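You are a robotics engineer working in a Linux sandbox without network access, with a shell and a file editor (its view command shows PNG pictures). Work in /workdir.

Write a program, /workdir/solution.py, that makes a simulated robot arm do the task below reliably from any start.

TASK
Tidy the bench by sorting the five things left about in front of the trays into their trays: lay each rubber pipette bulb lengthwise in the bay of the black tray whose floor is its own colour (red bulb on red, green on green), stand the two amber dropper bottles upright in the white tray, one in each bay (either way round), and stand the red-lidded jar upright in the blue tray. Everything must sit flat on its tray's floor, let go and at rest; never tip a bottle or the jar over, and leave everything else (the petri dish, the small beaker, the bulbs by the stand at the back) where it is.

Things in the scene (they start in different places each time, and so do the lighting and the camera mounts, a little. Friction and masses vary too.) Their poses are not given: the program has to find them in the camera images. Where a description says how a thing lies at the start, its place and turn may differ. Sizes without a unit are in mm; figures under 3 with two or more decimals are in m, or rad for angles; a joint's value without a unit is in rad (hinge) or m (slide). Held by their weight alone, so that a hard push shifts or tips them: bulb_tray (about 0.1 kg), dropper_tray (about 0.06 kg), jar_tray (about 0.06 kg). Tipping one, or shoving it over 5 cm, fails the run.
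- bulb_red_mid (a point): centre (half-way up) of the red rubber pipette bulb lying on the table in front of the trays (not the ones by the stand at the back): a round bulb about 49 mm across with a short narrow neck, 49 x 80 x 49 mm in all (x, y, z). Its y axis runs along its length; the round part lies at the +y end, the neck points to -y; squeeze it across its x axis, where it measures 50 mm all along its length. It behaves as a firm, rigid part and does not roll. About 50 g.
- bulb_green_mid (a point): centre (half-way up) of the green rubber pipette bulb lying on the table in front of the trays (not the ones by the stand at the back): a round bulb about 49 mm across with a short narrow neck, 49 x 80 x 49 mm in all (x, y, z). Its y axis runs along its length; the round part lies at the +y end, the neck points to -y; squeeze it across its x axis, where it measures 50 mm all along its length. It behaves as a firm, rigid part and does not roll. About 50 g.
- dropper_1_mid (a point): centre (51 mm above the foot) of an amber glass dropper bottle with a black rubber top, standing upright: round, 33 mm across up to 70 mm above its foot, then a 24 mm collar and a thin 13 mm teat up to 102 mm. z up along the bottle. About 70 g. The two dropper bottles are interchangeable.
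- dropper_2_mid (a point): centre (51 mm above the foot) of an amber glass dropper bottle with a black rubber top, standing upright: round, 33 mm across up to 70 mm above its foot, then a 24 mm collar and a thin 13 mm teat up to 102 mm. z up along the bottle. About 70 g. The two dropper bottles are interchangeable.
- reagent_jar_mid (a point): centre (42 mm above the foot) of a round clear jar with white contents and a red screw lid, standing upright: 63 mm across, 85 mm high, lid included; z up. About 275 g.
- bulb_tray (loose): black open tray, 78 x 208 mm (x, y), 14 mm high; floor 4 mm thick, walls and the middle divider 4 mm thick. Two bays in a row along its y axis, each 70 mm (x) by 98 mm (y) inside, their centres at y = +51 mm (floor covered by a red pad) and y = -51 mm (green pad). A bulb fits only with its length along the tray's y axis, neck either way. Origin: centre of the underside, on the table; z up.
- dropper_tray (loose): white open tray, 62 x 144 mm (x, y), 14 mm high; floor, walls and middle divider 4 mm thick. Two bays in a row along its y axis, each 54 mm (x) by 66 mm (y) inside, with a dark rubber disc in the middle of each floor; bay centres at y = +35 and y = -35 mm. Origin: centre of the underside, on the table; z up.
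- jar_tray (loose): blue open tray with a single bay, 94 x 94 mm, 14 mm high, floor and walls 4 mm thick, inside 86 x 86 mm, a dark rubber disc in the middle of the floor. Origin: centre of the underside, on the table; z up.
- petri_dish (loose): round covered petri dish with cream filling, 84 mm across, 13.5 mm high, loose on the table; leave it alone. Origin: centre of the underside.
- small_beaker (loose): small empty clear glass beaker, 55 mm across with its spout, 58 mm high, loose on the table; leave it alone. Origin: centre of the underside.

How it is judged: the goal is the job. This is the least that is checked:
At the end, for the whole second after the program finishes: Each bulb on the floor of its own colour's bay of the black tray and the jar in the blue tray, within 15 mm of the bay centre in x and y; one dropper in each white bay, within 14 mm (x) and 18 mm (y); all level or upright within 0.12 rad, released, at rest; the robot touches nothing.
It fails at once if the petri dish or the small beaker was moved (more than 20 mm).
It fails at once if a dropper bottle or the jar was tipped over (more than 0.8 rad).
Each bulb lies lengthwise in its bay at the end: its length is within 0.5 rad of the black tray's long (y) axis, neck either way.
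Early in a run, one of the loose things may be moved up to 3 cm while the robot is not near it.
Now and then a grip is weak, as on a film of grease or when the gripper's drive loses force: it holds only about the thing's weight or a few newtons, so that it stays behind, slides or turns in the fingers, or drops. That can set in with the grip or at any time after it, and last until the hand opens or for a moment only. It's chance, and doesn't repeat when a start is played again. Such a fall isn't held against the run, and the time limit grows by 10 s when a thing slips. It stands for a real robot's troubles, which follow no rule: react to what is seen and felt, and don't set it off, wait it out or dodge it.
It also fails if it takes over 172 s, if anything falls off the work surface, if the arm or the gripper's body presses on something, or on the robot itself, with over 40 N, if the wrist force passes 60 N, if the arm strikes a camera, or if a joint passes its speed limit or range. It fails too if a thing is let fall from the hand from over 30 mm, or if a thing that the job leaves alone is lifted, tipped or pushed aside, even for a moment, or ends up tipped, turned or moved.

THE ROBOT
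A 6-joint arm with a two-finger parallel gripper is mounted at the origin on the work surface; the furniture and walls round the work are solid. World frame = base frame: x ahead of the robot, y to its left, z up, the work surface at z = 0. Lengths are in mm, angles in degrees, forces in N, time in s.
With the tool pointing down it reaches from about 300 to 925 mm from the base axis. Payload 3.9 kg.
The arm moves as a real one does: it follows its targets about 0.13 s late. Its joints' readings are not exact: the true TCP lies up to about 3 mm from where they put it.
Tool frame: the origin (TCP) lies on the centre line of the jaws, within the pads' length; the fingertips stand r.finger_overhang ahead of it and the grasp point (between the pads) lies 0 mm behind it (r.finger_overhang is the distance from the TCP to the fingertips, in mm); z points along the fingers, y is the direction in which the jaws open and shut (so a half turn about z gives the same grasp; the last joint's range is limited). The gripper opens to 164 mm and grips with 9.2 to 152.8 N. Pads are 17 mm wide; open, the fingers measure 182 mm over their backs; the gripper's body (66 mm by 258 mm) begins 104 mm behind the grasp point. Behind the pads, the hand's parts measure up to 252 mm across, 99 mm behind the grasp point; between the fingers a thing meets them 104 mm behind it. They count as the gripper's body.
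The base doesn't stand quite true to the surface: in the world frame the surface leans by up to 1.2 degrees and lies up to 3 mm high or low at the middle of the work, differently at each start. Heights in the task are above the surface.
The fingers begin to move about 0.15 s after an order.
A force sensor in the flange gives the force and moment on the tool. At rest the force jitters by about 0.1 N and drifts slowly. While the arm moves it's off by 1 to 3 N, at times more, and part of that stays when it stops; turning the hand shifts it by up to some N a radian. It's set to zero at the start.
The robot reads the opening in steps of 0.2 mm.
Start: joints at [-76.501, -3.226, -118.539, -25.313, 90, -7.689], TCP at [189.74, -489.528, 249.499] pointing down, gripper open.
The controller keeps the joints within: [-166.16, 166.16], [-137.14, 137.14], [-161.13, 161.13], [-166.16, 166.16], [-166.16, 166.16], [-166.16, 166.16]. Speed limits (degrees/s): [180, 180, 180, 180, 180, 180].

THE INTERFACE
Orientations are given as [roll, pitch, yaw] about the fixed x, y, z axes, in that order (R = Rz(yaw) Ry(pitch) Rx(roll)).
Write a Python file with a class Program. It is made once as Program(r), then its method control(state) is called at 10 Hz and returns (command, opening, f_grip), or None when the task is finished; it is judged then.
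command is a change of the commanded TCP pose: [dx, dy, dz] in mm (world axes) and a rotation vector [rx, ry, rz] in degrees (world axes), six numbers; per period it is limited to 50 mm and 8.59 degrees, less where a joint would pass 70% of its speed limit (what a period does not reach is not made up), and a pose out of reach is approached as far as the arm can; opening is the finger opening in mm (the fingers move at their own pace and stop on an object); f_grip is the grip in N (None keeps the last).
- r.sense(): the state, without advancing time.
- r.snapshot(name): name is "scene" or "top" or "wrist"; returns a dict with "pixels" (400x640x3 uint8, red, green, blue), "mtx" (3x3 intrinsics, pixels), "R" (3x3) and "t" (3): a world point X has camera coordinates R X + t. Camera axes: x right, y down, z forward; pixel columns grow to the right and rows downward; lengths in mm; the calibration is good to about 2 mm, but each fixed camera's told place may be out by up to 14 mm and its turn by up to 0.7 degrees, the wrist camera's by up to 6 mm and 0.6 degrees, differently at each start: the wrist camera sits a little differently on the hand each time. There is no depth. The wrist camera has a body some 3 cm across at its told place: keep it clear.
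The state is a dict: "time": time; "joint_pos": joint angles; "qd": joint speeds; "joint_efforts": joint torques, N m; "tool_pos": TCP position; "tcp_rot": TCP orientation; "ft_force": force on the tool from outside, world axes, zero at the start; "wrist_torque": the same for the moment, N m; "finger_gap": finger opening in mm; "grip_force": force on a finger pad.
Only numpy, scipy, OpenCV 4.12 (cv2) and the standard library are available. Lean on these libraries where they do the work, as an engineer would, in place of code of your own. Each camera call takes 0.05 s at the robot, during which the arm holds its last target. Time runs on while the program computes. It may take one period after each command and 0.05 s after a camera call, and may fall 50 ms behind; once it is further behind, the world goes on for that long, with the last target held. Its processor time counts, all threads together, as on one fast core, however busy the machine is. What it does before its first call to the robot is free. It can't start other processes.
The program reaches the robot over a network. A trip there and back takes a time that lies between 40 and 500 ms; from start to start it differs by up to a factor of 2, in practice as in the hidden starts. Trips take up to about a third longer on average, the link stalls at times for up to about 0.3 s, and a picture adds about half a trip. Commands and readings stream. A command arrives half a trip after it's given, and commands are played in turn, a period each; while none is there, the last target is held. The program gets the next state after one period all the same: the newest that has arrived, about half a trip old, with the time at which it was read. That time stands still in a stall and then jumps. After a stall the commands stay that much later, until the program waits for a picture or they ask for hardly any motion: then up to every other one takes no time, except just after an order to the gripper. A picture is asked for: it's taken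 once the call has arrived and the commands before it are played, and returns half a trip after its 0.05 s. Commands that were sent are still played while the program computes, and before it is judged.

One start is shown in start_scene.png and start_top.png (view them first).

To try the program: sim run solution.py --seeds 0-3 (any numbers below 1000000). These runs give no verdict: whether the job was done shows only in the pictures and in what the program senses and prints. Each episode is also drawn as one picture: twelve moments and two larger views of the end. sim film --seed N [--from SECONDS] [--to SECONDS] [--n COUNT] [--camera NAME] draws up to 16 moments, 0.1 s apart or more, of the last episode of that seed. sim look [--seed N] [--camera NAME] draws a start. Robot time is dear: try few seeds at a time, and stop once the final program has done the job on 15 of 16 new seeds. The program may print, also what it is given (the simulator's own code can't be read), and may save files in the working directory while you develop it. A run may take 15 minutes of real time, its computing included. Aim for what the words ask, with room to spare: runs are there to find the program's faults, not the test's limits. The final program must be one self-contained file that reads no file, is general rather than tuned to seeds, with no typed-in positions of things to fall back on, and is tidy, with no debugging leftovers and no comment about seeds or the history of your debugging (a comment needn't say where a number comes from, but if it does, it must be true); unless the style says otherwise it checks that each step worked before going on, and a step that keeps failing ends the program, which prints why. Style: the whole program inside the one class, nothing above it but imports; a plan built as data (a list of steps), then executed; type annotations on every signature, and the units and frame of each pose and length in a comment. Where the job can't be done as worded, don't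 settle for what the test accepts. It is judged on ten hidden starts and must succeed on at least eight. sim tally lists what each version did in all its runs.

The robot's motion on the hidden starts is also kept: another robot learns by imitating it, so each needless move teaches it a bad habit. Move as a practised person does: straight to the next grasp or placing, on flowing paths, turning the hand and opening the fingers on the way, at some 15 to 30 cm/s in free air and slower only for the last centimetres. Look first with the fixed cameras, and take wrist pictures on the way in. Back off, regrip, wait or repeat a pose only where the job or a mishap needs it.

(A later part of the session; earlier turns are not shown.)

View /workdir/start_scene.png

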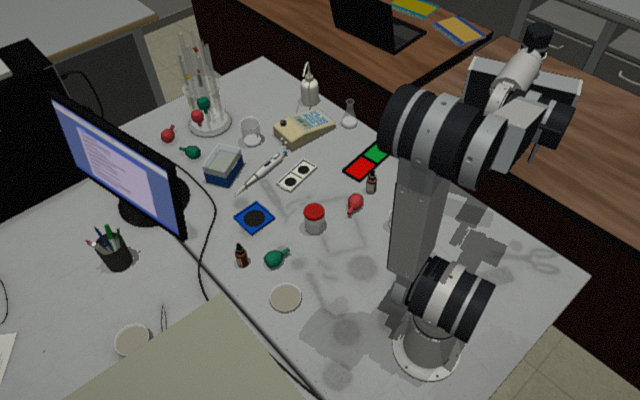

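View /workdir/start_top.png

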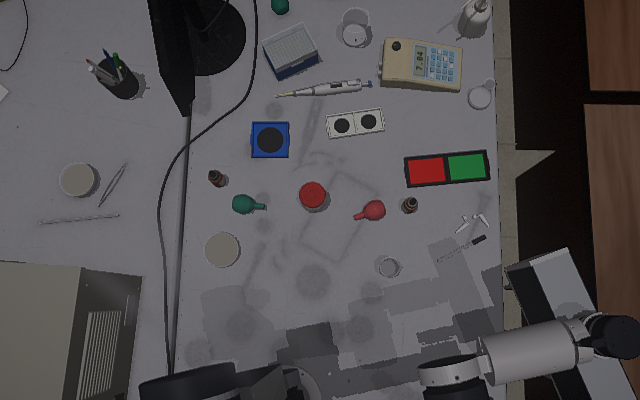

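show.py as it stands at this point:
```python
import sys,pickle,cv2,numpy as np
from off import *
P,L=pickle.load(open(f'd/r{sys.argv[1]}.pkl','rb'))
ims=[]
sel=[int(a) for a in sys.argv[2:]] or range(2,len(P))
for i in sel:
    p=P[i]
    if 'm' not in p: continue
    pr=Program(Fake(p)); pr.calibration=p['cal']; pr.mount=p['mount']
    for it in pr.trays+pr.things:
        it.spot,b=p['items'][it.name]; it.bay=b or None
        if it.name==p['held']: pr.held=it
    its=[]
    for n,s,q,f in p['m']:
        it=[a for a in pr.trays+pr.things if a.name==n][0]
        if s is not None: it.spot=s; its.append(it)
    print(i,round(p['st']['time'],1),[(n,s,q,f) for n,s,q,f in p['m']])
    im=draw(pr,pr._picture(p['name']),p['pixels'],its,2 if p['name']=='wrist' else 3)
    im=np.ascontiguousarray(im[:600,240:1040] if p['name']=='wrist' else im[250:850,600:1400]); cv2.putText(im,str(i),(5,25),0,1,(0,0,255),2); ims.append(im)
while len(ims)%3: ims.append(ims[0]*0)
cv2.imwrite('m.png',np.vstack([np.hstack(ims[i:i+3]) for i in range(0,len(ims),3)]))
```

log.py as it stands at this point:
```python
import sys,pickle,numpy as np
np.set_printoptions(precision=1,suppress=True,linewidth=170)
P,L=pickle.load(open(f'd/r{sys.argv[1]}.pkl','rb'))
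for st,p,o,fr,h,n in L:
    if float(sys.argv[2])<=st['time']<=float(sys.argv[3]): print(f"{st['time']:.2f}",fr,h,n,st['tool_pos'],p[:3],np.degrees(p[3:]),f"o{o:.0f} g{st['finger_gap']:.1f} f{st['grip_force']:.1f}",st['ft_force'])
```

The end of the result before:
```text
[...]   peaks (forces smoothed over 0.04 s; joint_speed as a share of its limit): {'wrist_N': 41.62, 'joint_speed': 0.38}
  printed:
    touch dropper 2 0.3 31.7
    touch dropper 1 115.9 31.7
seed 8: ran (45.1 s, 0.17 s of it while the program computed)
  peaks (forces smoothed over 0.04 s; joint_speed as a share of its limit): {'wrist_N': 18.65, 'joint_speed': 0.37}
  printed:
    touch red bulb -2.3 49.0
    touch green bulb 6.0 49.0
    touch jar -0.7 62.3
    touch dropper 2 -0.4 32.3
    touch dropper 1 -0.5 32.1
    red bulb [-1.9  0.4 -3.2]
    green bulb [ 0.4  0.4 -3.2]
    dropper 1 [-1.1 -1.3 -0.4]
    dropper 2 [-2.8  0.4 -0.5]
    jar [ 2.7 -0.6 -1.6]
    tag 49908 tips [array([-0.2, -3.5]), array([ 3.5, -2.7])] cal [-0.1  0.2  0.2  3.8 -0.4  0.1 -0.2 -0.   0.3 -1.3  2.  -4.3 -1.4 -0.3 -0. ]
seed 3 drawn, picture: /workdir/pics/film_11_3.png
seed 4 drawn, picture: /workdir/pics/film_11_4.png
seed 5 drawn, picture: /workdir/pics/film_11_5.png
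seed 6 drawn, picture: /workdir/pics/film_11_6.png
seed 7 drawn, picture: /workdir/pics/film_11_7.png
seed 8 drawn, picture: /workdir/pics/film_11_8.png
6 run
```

View /workdir/pics/film_11_7.png

View /workdir/pics/film_11_6.png

```bash
cd /workdir; python3 show.py 34849; python3 log.py 34849 3 10;  python3 log.py 90779 5.5 8
```

View /workdir/m.png

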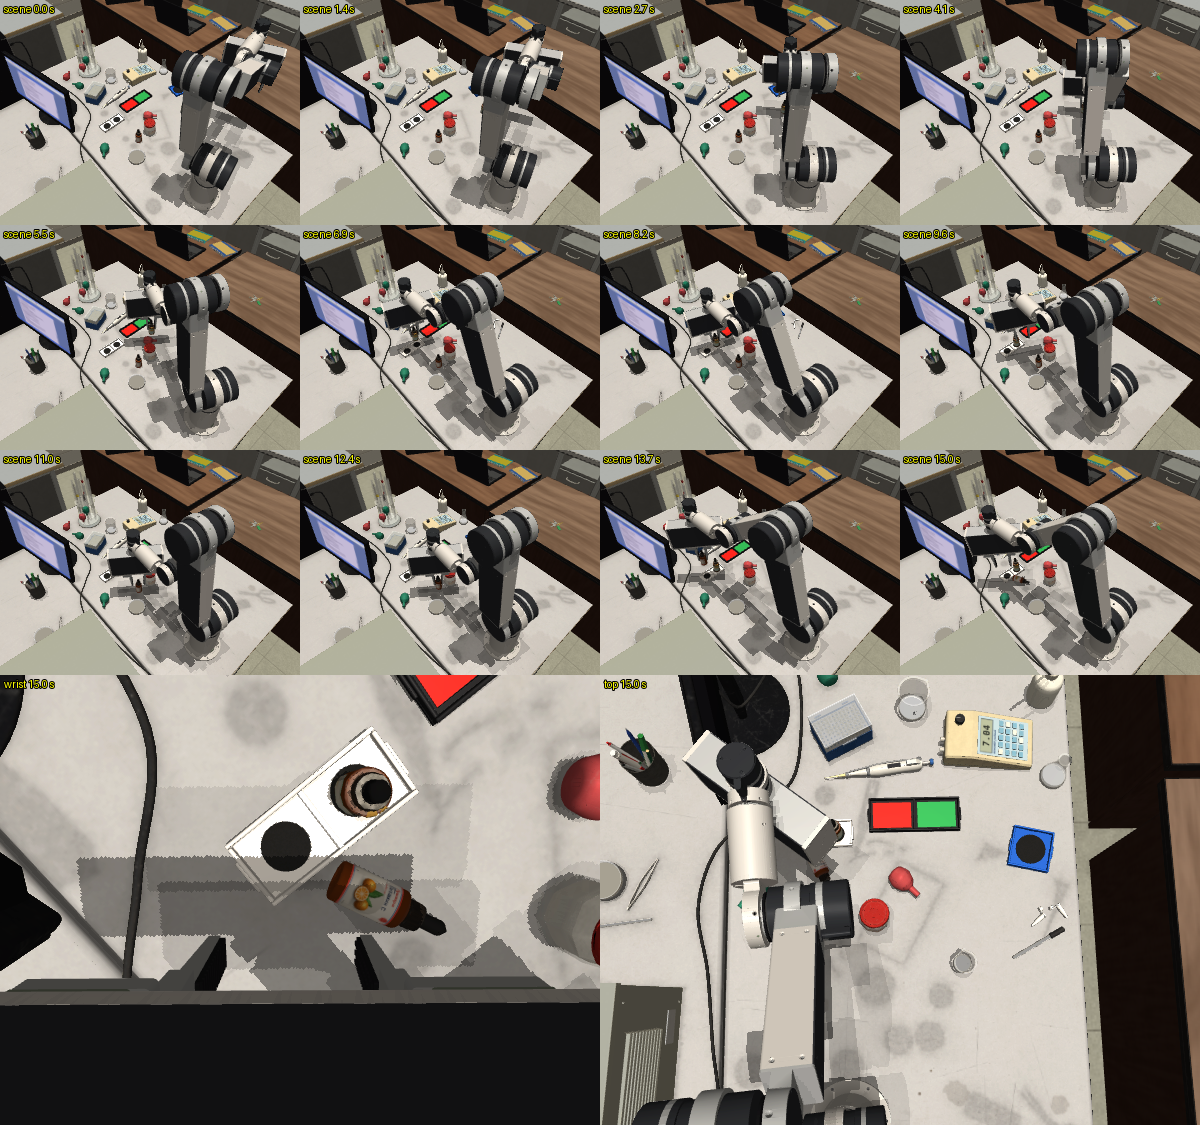

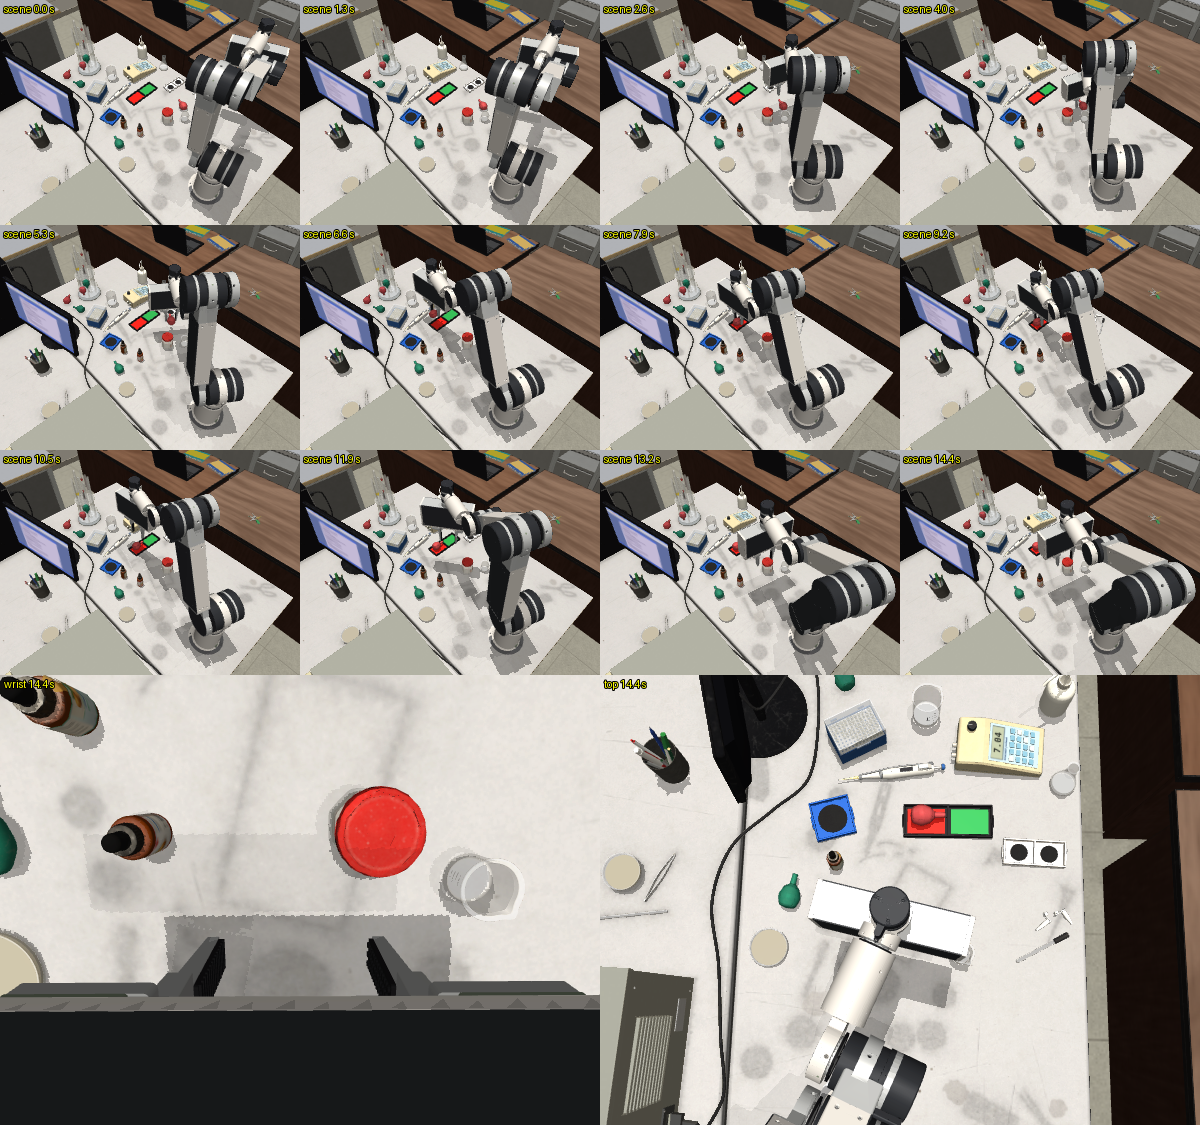

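```text
2 2.6 [('red bulb', array([ 428.18, -297.28,    1.23]), 0.97, 1.0)]
3 6.3 [('black tray', array([ 663.49, -203.97,    0.02]), 1.0, 0.51)]
4 10.7 [('red bulb', None, None, None)]
6 12.8 [('red bulb', array([ 672.88, -148.09,    0.21]), 0.47, 1.0)]
3.07 _grasp None 3 [ 429.6 -302.1  125.9] [ 428.2 -297.3   50. ] [-19.6] o74 g74.0 f0.0 [-4.1 -0.1  1.6]
3.18 _grasp None 3 [ 429.5 -299.9  106.6] [ 428.2 -297.3   38.3] [-19.6] o74 g74.0 f0.0 [-3.7  0.9  2.1]
3.28 _grasp None 3 [ 429.3 -298.9   86.5] [ 428.2 -297.3   32.2] [-19.6] o74 g74.0 f0.0 [-4.2 -0.4  0.5]
3.38 _grasp None 3 [ 429.  -298.5   66.9] [ 428.2 -297.3   29.5] [-19.6] o74 g74.0 f0.0 [-4.5 -0.4 -0.2]
3.48 _grasp None 3 [ 428.7 -298.2   50.7] [ 428.2 -297.3   28.2] [-19.6] o74 g74.0 f0.0 [-4.  -0.1 -0.4]
3.58 _grasp None 3 [ 428.5 -298.    40.3] [ 428.2 -297.3   28.2] [-19.6] o0 g74.0 f0.0 [-4.5 -0.2 -0.4]
3.68 _grasp None 3 [ 428.5 -298.    33.6] [ 428.2 -297.3   28.2] [-19.6] o0 g74.0 f0.0 [-4.9 -0.  -0.3]
3.79 _grasp None 3 [ 428.5 -297.9   30.5] [ 428.2 -297.3   28.2] [-19.6] o0 g74.0 f0.0 [-4.4 -0.1  0.4]
3.88 _grasp None 3 [ 428.5 -297.9   29.3] [ 428.2 -297.3   28.2] [-19.6] o0 g74.0 f0.0 [-4.3 -0.1 -0.2]
3.98 _grasp None 3 [ 428.5 -297.8   28.9] [ 428.2 -297.3   28.2] [-19.6] o0 g67.9 f0.0 [-4.3  0.  -0.4]
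4.09 _grasp None 3 [ 428.5 -297.8   28.9] [ 428.2 -297.3   28.2] [-19.6] o0 g52.9 f0.0 [-4.1  0.1 -0.2]
4.18 _carry red bulb 3 [ 428.5 -297.8   28.8] [ 428.2 -297.3   32.2] [-19.6] o0 g49.0 f12.0 [-4.7  0.3  1.3]
4.29 _carry red bulb 3 [ 428.5 -297.8   28.8] [ 428.2 -297.3   44.4] [-19.6] o0 g49.0 f12.0 [-4.9  0.6  2.5]
4.38 _carry red bulb 3 [ 428.5 -297.8   28.8] [ 428.2 -297.3   64.6] [-19.6] o0 g49.0 f12.0 [-4.1 -0.1  1.2]
4.48 _carry red bulb 3 [ 428.1 -297.5   29.2] [ 428.2 -297.3   84.9] [-19.6] o0 g49.0 f12.0 [-4.1 -0.3 -1.8]
4.58 _carry red bulb 3 [ 427.1 -296.5   33.7] [ 432.  -294.9   97. ] [-20.7] o0 g49.0 f12.0 [-4.8 -0.3 -1.9]
4.68 _carry red bulb 3 [ 427.2 -296.6   46.3] [ 443.3 -287.8  101.1] [-23.8] o0 g49.0 f12.0 [-5.1 -0.4 -2.3]
4.79 _carry red bulb 3 [ 427.7 -297.    66.3] [ 462.1 -276.   101.1] [-29.] o0 g49.0 f12.0 [-3.9 -0.2 -0.6]
4.88 _carry red bulb 3 [ 429.1 -296.7   82.6] [ 484.7 -261.8  101.1] [-35.2] o0 g49.0 f12.0 [-4.5  0.   0. ]
4.98 _carry red bulb 3 [ 434.3 -293.6   94.4] [ 507.3 -247.6  101.1] [-41.4] o0 g49.0 f12.0 [-5.6 -1.2 -0.1]
5.09 _carry red bulb 3 [ 447.  -285.5   99.7] [ 529.9 -233.4  101.1] [-47.6] o0 g49.0 f12.0 [-5.5 -1.2  0. ]
5.18 _carry red bulb 3 [ 463.7 -275.3  101.2] [ 552.5 -219.1  101.1] [-53.8] o0 g49.0 f12.0 [-5.5 -1.3 -1. ]
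5.29 _carry red bulb 3 [ 486.8 -260.8  101.4] [ 575.1 -204.9  101.1] [-60.] o0 g49.0 f12.0 [-3.2  0.1 -0.5]
5.39 _carry red bulb 3 [ 509.1 -246.7  101.5] [ 597.7 -190.7  101.1] [-66.2] o0 g49.0 f12.0 [-2.3 -0.1 -1. ]
5.48 _carry red bulb 3 [ 529.8 -233.8  101.5] [ 620.2 -176.5  101.1] [-72.4] o0 g49.0 f12.0 [-1.3 -0.5 -0.2]
5.58 _carry red bulb 3 [ 552.4 -219.6  101.5] [ 642.8 -162.3  101.1] [-78.7] o0 g49.0 f12.0 [-1.  -0.5 -0.1]
5.68 _carry red bulb 3 [ 574.9 -205.3  101.4] [ 661.7 -150.5  101.1] [-83.8] o0 g49.0 f12.0 [-1.6 -0.2  0.1]
5.79 _carry red bulb 3 [ 599.4 -190.   101.4] [ 673.  -143.4  101.1] [-86.9] o0 g49.0 f12.0 [-1.6 -0.8 -0.1]
5.88 _carry red bulb 3 [ 620.1 -177.   101.4] [ 676.7 -141.   101.1] [-88.] o0 g49.0 f12.0 [ 0.4 -0.1 -1. ]
5.98 _set_down red bulb 4 [ 641.6 -163.4  101.4] [ 675.5 -142.    97.9] [-88.] o0 g49.0 f12.0 [ 0.5  0.2 -0.5]
6.38 _set_down red bulb 4 [ 675.9 -141.4  101.3] [ 672.  -144.9   88.5] [-88.3] o0 g49.0 f12.0 [ 0.6 -0.7 -0.6]
6.47 _set_down red bulb 4 [ 676.4 -141.4  101.5] [ 667.2 -148.9   72.8] [-88.6] o0 g49.0 f12.0 [ 0.6 -1.1 -0.5]
6.56 _set_down red bulb 4 [ 676.5 -141.5  100.8] [ 663.7 -151.9   57. ] [-88.8] o0 g49.0 f12.0 [ 0.4 -1.2 -0.7]
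6.68 _set_down red bulb 4 [ 675.5 -142.9   96.1] [ 662.5 -152.9   46.3] [-88.9] o0 g49.0 f12.0 [ 2.  -0.5  1.1]
6.78 _set_down red bulb 4 [ 671.7 -146.    84.9] [ 662.5 -152.9   40.4] [-88.9] o0 g49.0 f12.0 [ 1.3 -0.   1.3]
6.88 _set_down red bulb 4 [ 667.4 -149.3   70.1] [ 662.5 -152.9   37.8] [-88.9] o0 g49.0 f12.0 [ 1.  -1.5 -0.5]
6.98 _set_down red bulb 4 [ 664.2 -151.6   56.1] [ 662.5 -152.9   36.4] [-88.9] o0 g49.0 f12.0 [ 1.1 -1.3 -0.9]
7.08 _set_down red bulb 4 [ 662.9 -152.5   47. ] [ 662.5 -152.9   35.7] [-88.9] o0 g49.0 f12.0 [ 0.4 -0.9 -1.3]
7.18 _set_down red bulb 4 [ 662.7 -152.9   41.3] [ 662.5 -152.9   35. ] [-88.9] o0 g49.0 f12.0 [ 1.6 -1.2 -0.6]
7.29 _set_down red bulb 4 [ 662.8 -153.1   38.7] [ 662.5 -152.9   34.3] [-88.9] o0 g49.0 f12.0 [ 1.3 -0.7  0.1]
7.38 _set_down red bulb 4 [ 662.8 -153.1   37.4] [ 662.5 -152.9   33.6] [-88.9] o0 g49.0 f12.0 [ 1.4 -1.1 -0. ]
7.47 _set_down red bulb 4 [ 662.8 -153.2   36.5] [ 662.5 -152.9   32.9] [-88.9] o0 g49.0 f12.0 [ 1.2 -0.9 -0.4]
7.58 _set_down red bulb 4 [ 662.8 -153.2   35.7] [ 662.5 -152.9   32.2] [-88.9] o0 g49.0 f12.0 [ 1.3 -1.5 -0.2]
7.68 _set_down red bulb 4 [ 662.7 -153.2   34.9] [ 662.5 -152.9   31.5] [-88.9] o0 g49.0 f12.0 [ 1.5 -0.7 -0.1]
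7.79 _set_down red bulb 4 [ 662.7 -153.2   34.1] [ 662.5 -152.9   30.8] [-88.9] o0 g49.0 f12.0 [ 1.5 -1.   0. ]
7.88 _set_down red bulb 4 [ 662.7 -153.2   33.4] [ 662.5 -152.9   30.1] [-88.9] o0 g49.0 f12.0 [ 1.3 -0.5  0.2]
7.97 _set_down red bulb 4 [ 662.6 -153.2   32.7] [ 662.5 -152.9   29.4] [-88.9] o0 g49.0 f12.0 [ 0.9 -0.8  0.1]
8.08 _set_down red bulb 4 [ 662.7 -153.2   32. ] [ 662.5 -152.9   28.7] [-88.9] o0 g49.0 f12.0 [ 0.9 -0.9 -0.1]
8.19 _set_down red bulb 4 [ 662.6 -153.2   31.2] [ 662.5 -152.9   28. ] [-88.9] o0 g49.0 f12.0 [ 0.9 -1.1  0.3]
8.28 _set_down red bulb 4 [ 662.7 -153.2   30.7] [ 662.5 -152.9   27.3] [-88.9] o0 g49.0 f12.0 [ 1.1 -0.6  0. ]
8.37 _set_down red bulb 4 [ 662.8 -153.3   30.2] [ 662.5 -152.9   26.6] [-88.9] o0 g49.0 f12.0 [ 0.7 -0.9  1.8]
8.48 _set_down red bulb 4 [ 662.8 -153.4   29.4] [ 662.5 -152.9   25.9] [-88.9] o0 g49.0 f12.0 [ 1.1 -0.9  2. ]
8.58 _set_down red bulb 4 [ 662.8 -153.4   28.7] [ 662.5 -152.9   25.2] [-88.9] o0 g49.0 f12.0 [ 1.4 -0.6  2. ]
8.68 _set_down red bulb 4 [ 662.8 -153.3   28. ] [ 662.5 -152.9   24.5] [-88.9] o0 g49.0 f12.0 [ 1.8 -0.6  1.5]
8.78 _set_down red bulb 4 [ 662.7 -153.3   27.2] [ 662.5 -152.9   23.8] [-88.9] o0 g49.0 f12.0 [ 1.7 -0.7  1.9]
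8.88 _set_down red bulb 4 [ 662.7 -153.3   26.5] [ 662.5 -152.9   23.1] [-88.9] o0 g49.0 f12.0 [ 1.4 -0.8  1.9]
8.98 _recover None 4 [ 662.7 -153.3   25.7] [ 662.5 -152.9   27. ] [-88.9] o0 g49.0 f12.0 [ 1.6 -0.5  1.9]
9.07 _recover None 4 [ 662.6 -153.3   25.1] [ 662.5 -152.9   38.8] [-88.9] o0 g49.0 f12.0 [ 2.  -0.4  1.5]
9.18 _recover None 4 [ 662.6 -153.3   24.3] [ 662.5 -152.9   58.3] [-88.9] o0 g49.0 f12.0 [ 1.9 -1.3  1.5]
9.28 _recover None 4 [ 662.5 -153.2   24.2] [ 662.5 -152.9   81.8] [-88.9] o0 g49.0 f12.0 [ 1.7 -1.5 -0.9]
9.38 _recover None 4 [ 661.1 -152.7   28. ] [ 662.5 -152.9  105.2] [-88.9] o74 g49.0 f12.0 [ 1.2 -1.3 -3.2]
9.47 _recover None 4 [ 661.  -152.7   38.8] [ 662.5 -152.9  124.8] [-88.9] o74 g49.0 f12.0 [ 0.6 -0.3 -2.6]
9.56 _recover None 4 [ 661.4 -152.9   54. ] [ 662.5 -152.9  136.5] [-88.9] o74 g49.0 f12.0 [ 1.2 -1.6 -2.3]
9.69 _recover None 4 [ 662.  -153.1   83.6] [ 662.5 -152.9  140.4] [-88.9] o74 g49.0 f12.0 [ 0.9 -1.3 -1.5]
9.79 _recover None 4 [ 662.4 -153.2  106. ] [ 662.5 -152.9  140.4] [-88.9] o74 g56.2 f0.0 [ 1.3 -1.   1. ]
9.88 _recover None 4 [ 662.6 -153.2  121.5] [ 662.5 -152.9  140.4] [-88.9] o74 g67.7 f0.0 [ 1.1 -0.2  1.1]
9.98 _recover None 4 [ 662.6 -153.2  134.4] [ 662.5 -152.9  140.4] [-88.9] o74 g73.3 f0.0 [ 1.2 -0.7  0.7]
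5.53 _carry green bulb 3 [ 631.2 -213.8  145.2] [ 696.5 -180.3  144.8] [-86.4] o0 g49.3 f11.9 [-0.2 -0.4 -1.2]
5.62 _carry green bulb 3 [ 652.3 -203.1  145.2] [ 700.3 -178.3  144.8] [-86.4] o0 g49.3 f11.9 [ 0.7 -0.5 -0.8]
5.72 _set_down green bulb 4 [ 671.5 -193.2  145.2] [ 700.4 -178.2  141.4] [-86.6] o0 g49.3 f11.9 [ 1.3  0.8 -0.3]
6.05 _set_down green bulb 4 [ 699.6 -178.8  145.1] [ 700.4 -177.9  131.3] [-86.9] o0 g49.3 f11.9 [ 0.1 -0.2 -0.8]
6.15 _set_down green bulb 4 [ 700.  -178.8  145. ] [ 700.5 -177.6  114.5] [-87.2] o0 g49.3 f11.9 [ 0.1 -0.2 -0.1]
6.25 _set_down green bulb 4 [ 700.9 -179.   143.2] [ 700.5 -177.5   94.3] [-87.4] o0 g49.3 f11.9 [ 0.  -0.8  1.4]
6.35 _set_down green bulb 4 [ 701.3 -178.9  136. ] [ 700.5 -177.5   74.1] [-87.4] o0 g49.3 f11.9 [-0.2  0.3  0.2]
6.44 _set_down green bulb 4 [ 701.1 -178.5  123.9] [ 700.5 -177.5   57.2] [-87.4] o0 g49.3 f11.9 [ 0.1 -0.2 -0.3]
6.56 _set_down green bulb 4 [ 701.1 -178.3  103.8] [ 700.5 -177.5   45.8] [-87.4] o0 g49.3 f11.9 [ 0.1 -0.5  0.1]
6.66 _set_down green bulb 4 [ 700.9 -178.2   84.2] [ 700.5 -177.5   39.7] [-87.4] o0 g49.3 f11.9 [ 0.1  0.2 -1.5]
6.76 _set_down green bulb 4 [ 700.6 -178.1   66. ] [ 700.5 -177.5   37.1] [-87.4] o0 g49.3 f11.9 [ 1.   0.  -1.8]
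6.85 _set_down green bulb 4 [ 700.4 -178.    53.1] [ 700.5 -177.5   35.7] [-87.4] o0 g49.3 f11.9 [-0.  -0.6 -2.6]
6.95 _set_down green bulb 4 [ 700.4 -177.9   44.2] [ 700.5 -177.5   35. ] [-87.4] o0 g49.3 f11.9 [ 0.  -0.5 -2.2]
7.06 _set_down green bulb 4 [ 700.5 -178.    39.4] [ 700.5 -177.5   34.3] [-87.4] o0 g49.3 f11.9 [ 0.5 -0.9 -1. ]
7.16 _set_down None 4 [ 701.6 -178.3   38.7] [ 700.5 -177.5   38.2] [-87.4] o64 g49.3 f11.8 [-5.4  1.  14.8]
7.26 _set_down None 4 [ 702.3 -178.5   38.5] [ 700.5 -177.5   38.2] [-87.4] o64 g49.3 f11.9 [-5.4  1.1 17.7]
7.32 _set_down None 4 [ 702.5 -178.5   38.4] [ 700.5 -177.5   38.2] [-87.4] o64 g49.3 f11.9 [-7.1  1.7 19.7]
7.45 _set_down None 4 [ 702.1 -178.4   38.5] [ 700.5 -177.5   38.2] [-87.4] o64 g49.9 f0.0 [ 0.3 -0.6  1.2]
7.55 _reach None 4 [ 700.9 -177.9   37.9] [ 700.5 -177.5   42.4] [-87.4] o64 g60.1 f0.0 [ 0.5 -0.6 -0.9]
7.66 _reach None 4 [ 700.7 -177.9   38.2] [ 700.5 -177.5   55.1] [-87.4] o64 g63.6 f0.0 [ 0.6 -0.9 -0.4]
7.76 _reach None 4 [ 700.6 -177.9   38.5] [ 697.5 -174.3   76.3] [-87.2] o64 g64.0 f0.0 [ 0.4 -0.7 -1. ]
7.86 _reach None 4 [ 699.9 -177.6   40.9] [ 688.4 -164.7  101.8] [-86.8] o74 g64.0 f0.0 [ 0.4 -1.1 -2. ]
7.96 _reach None 4 [ 699.  -177.2   49.6] [ 673.3 -148.7  123. ] [-86.1] o74 g64.0 f0.0 [ 0.3 -1.1 -3.1]
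```

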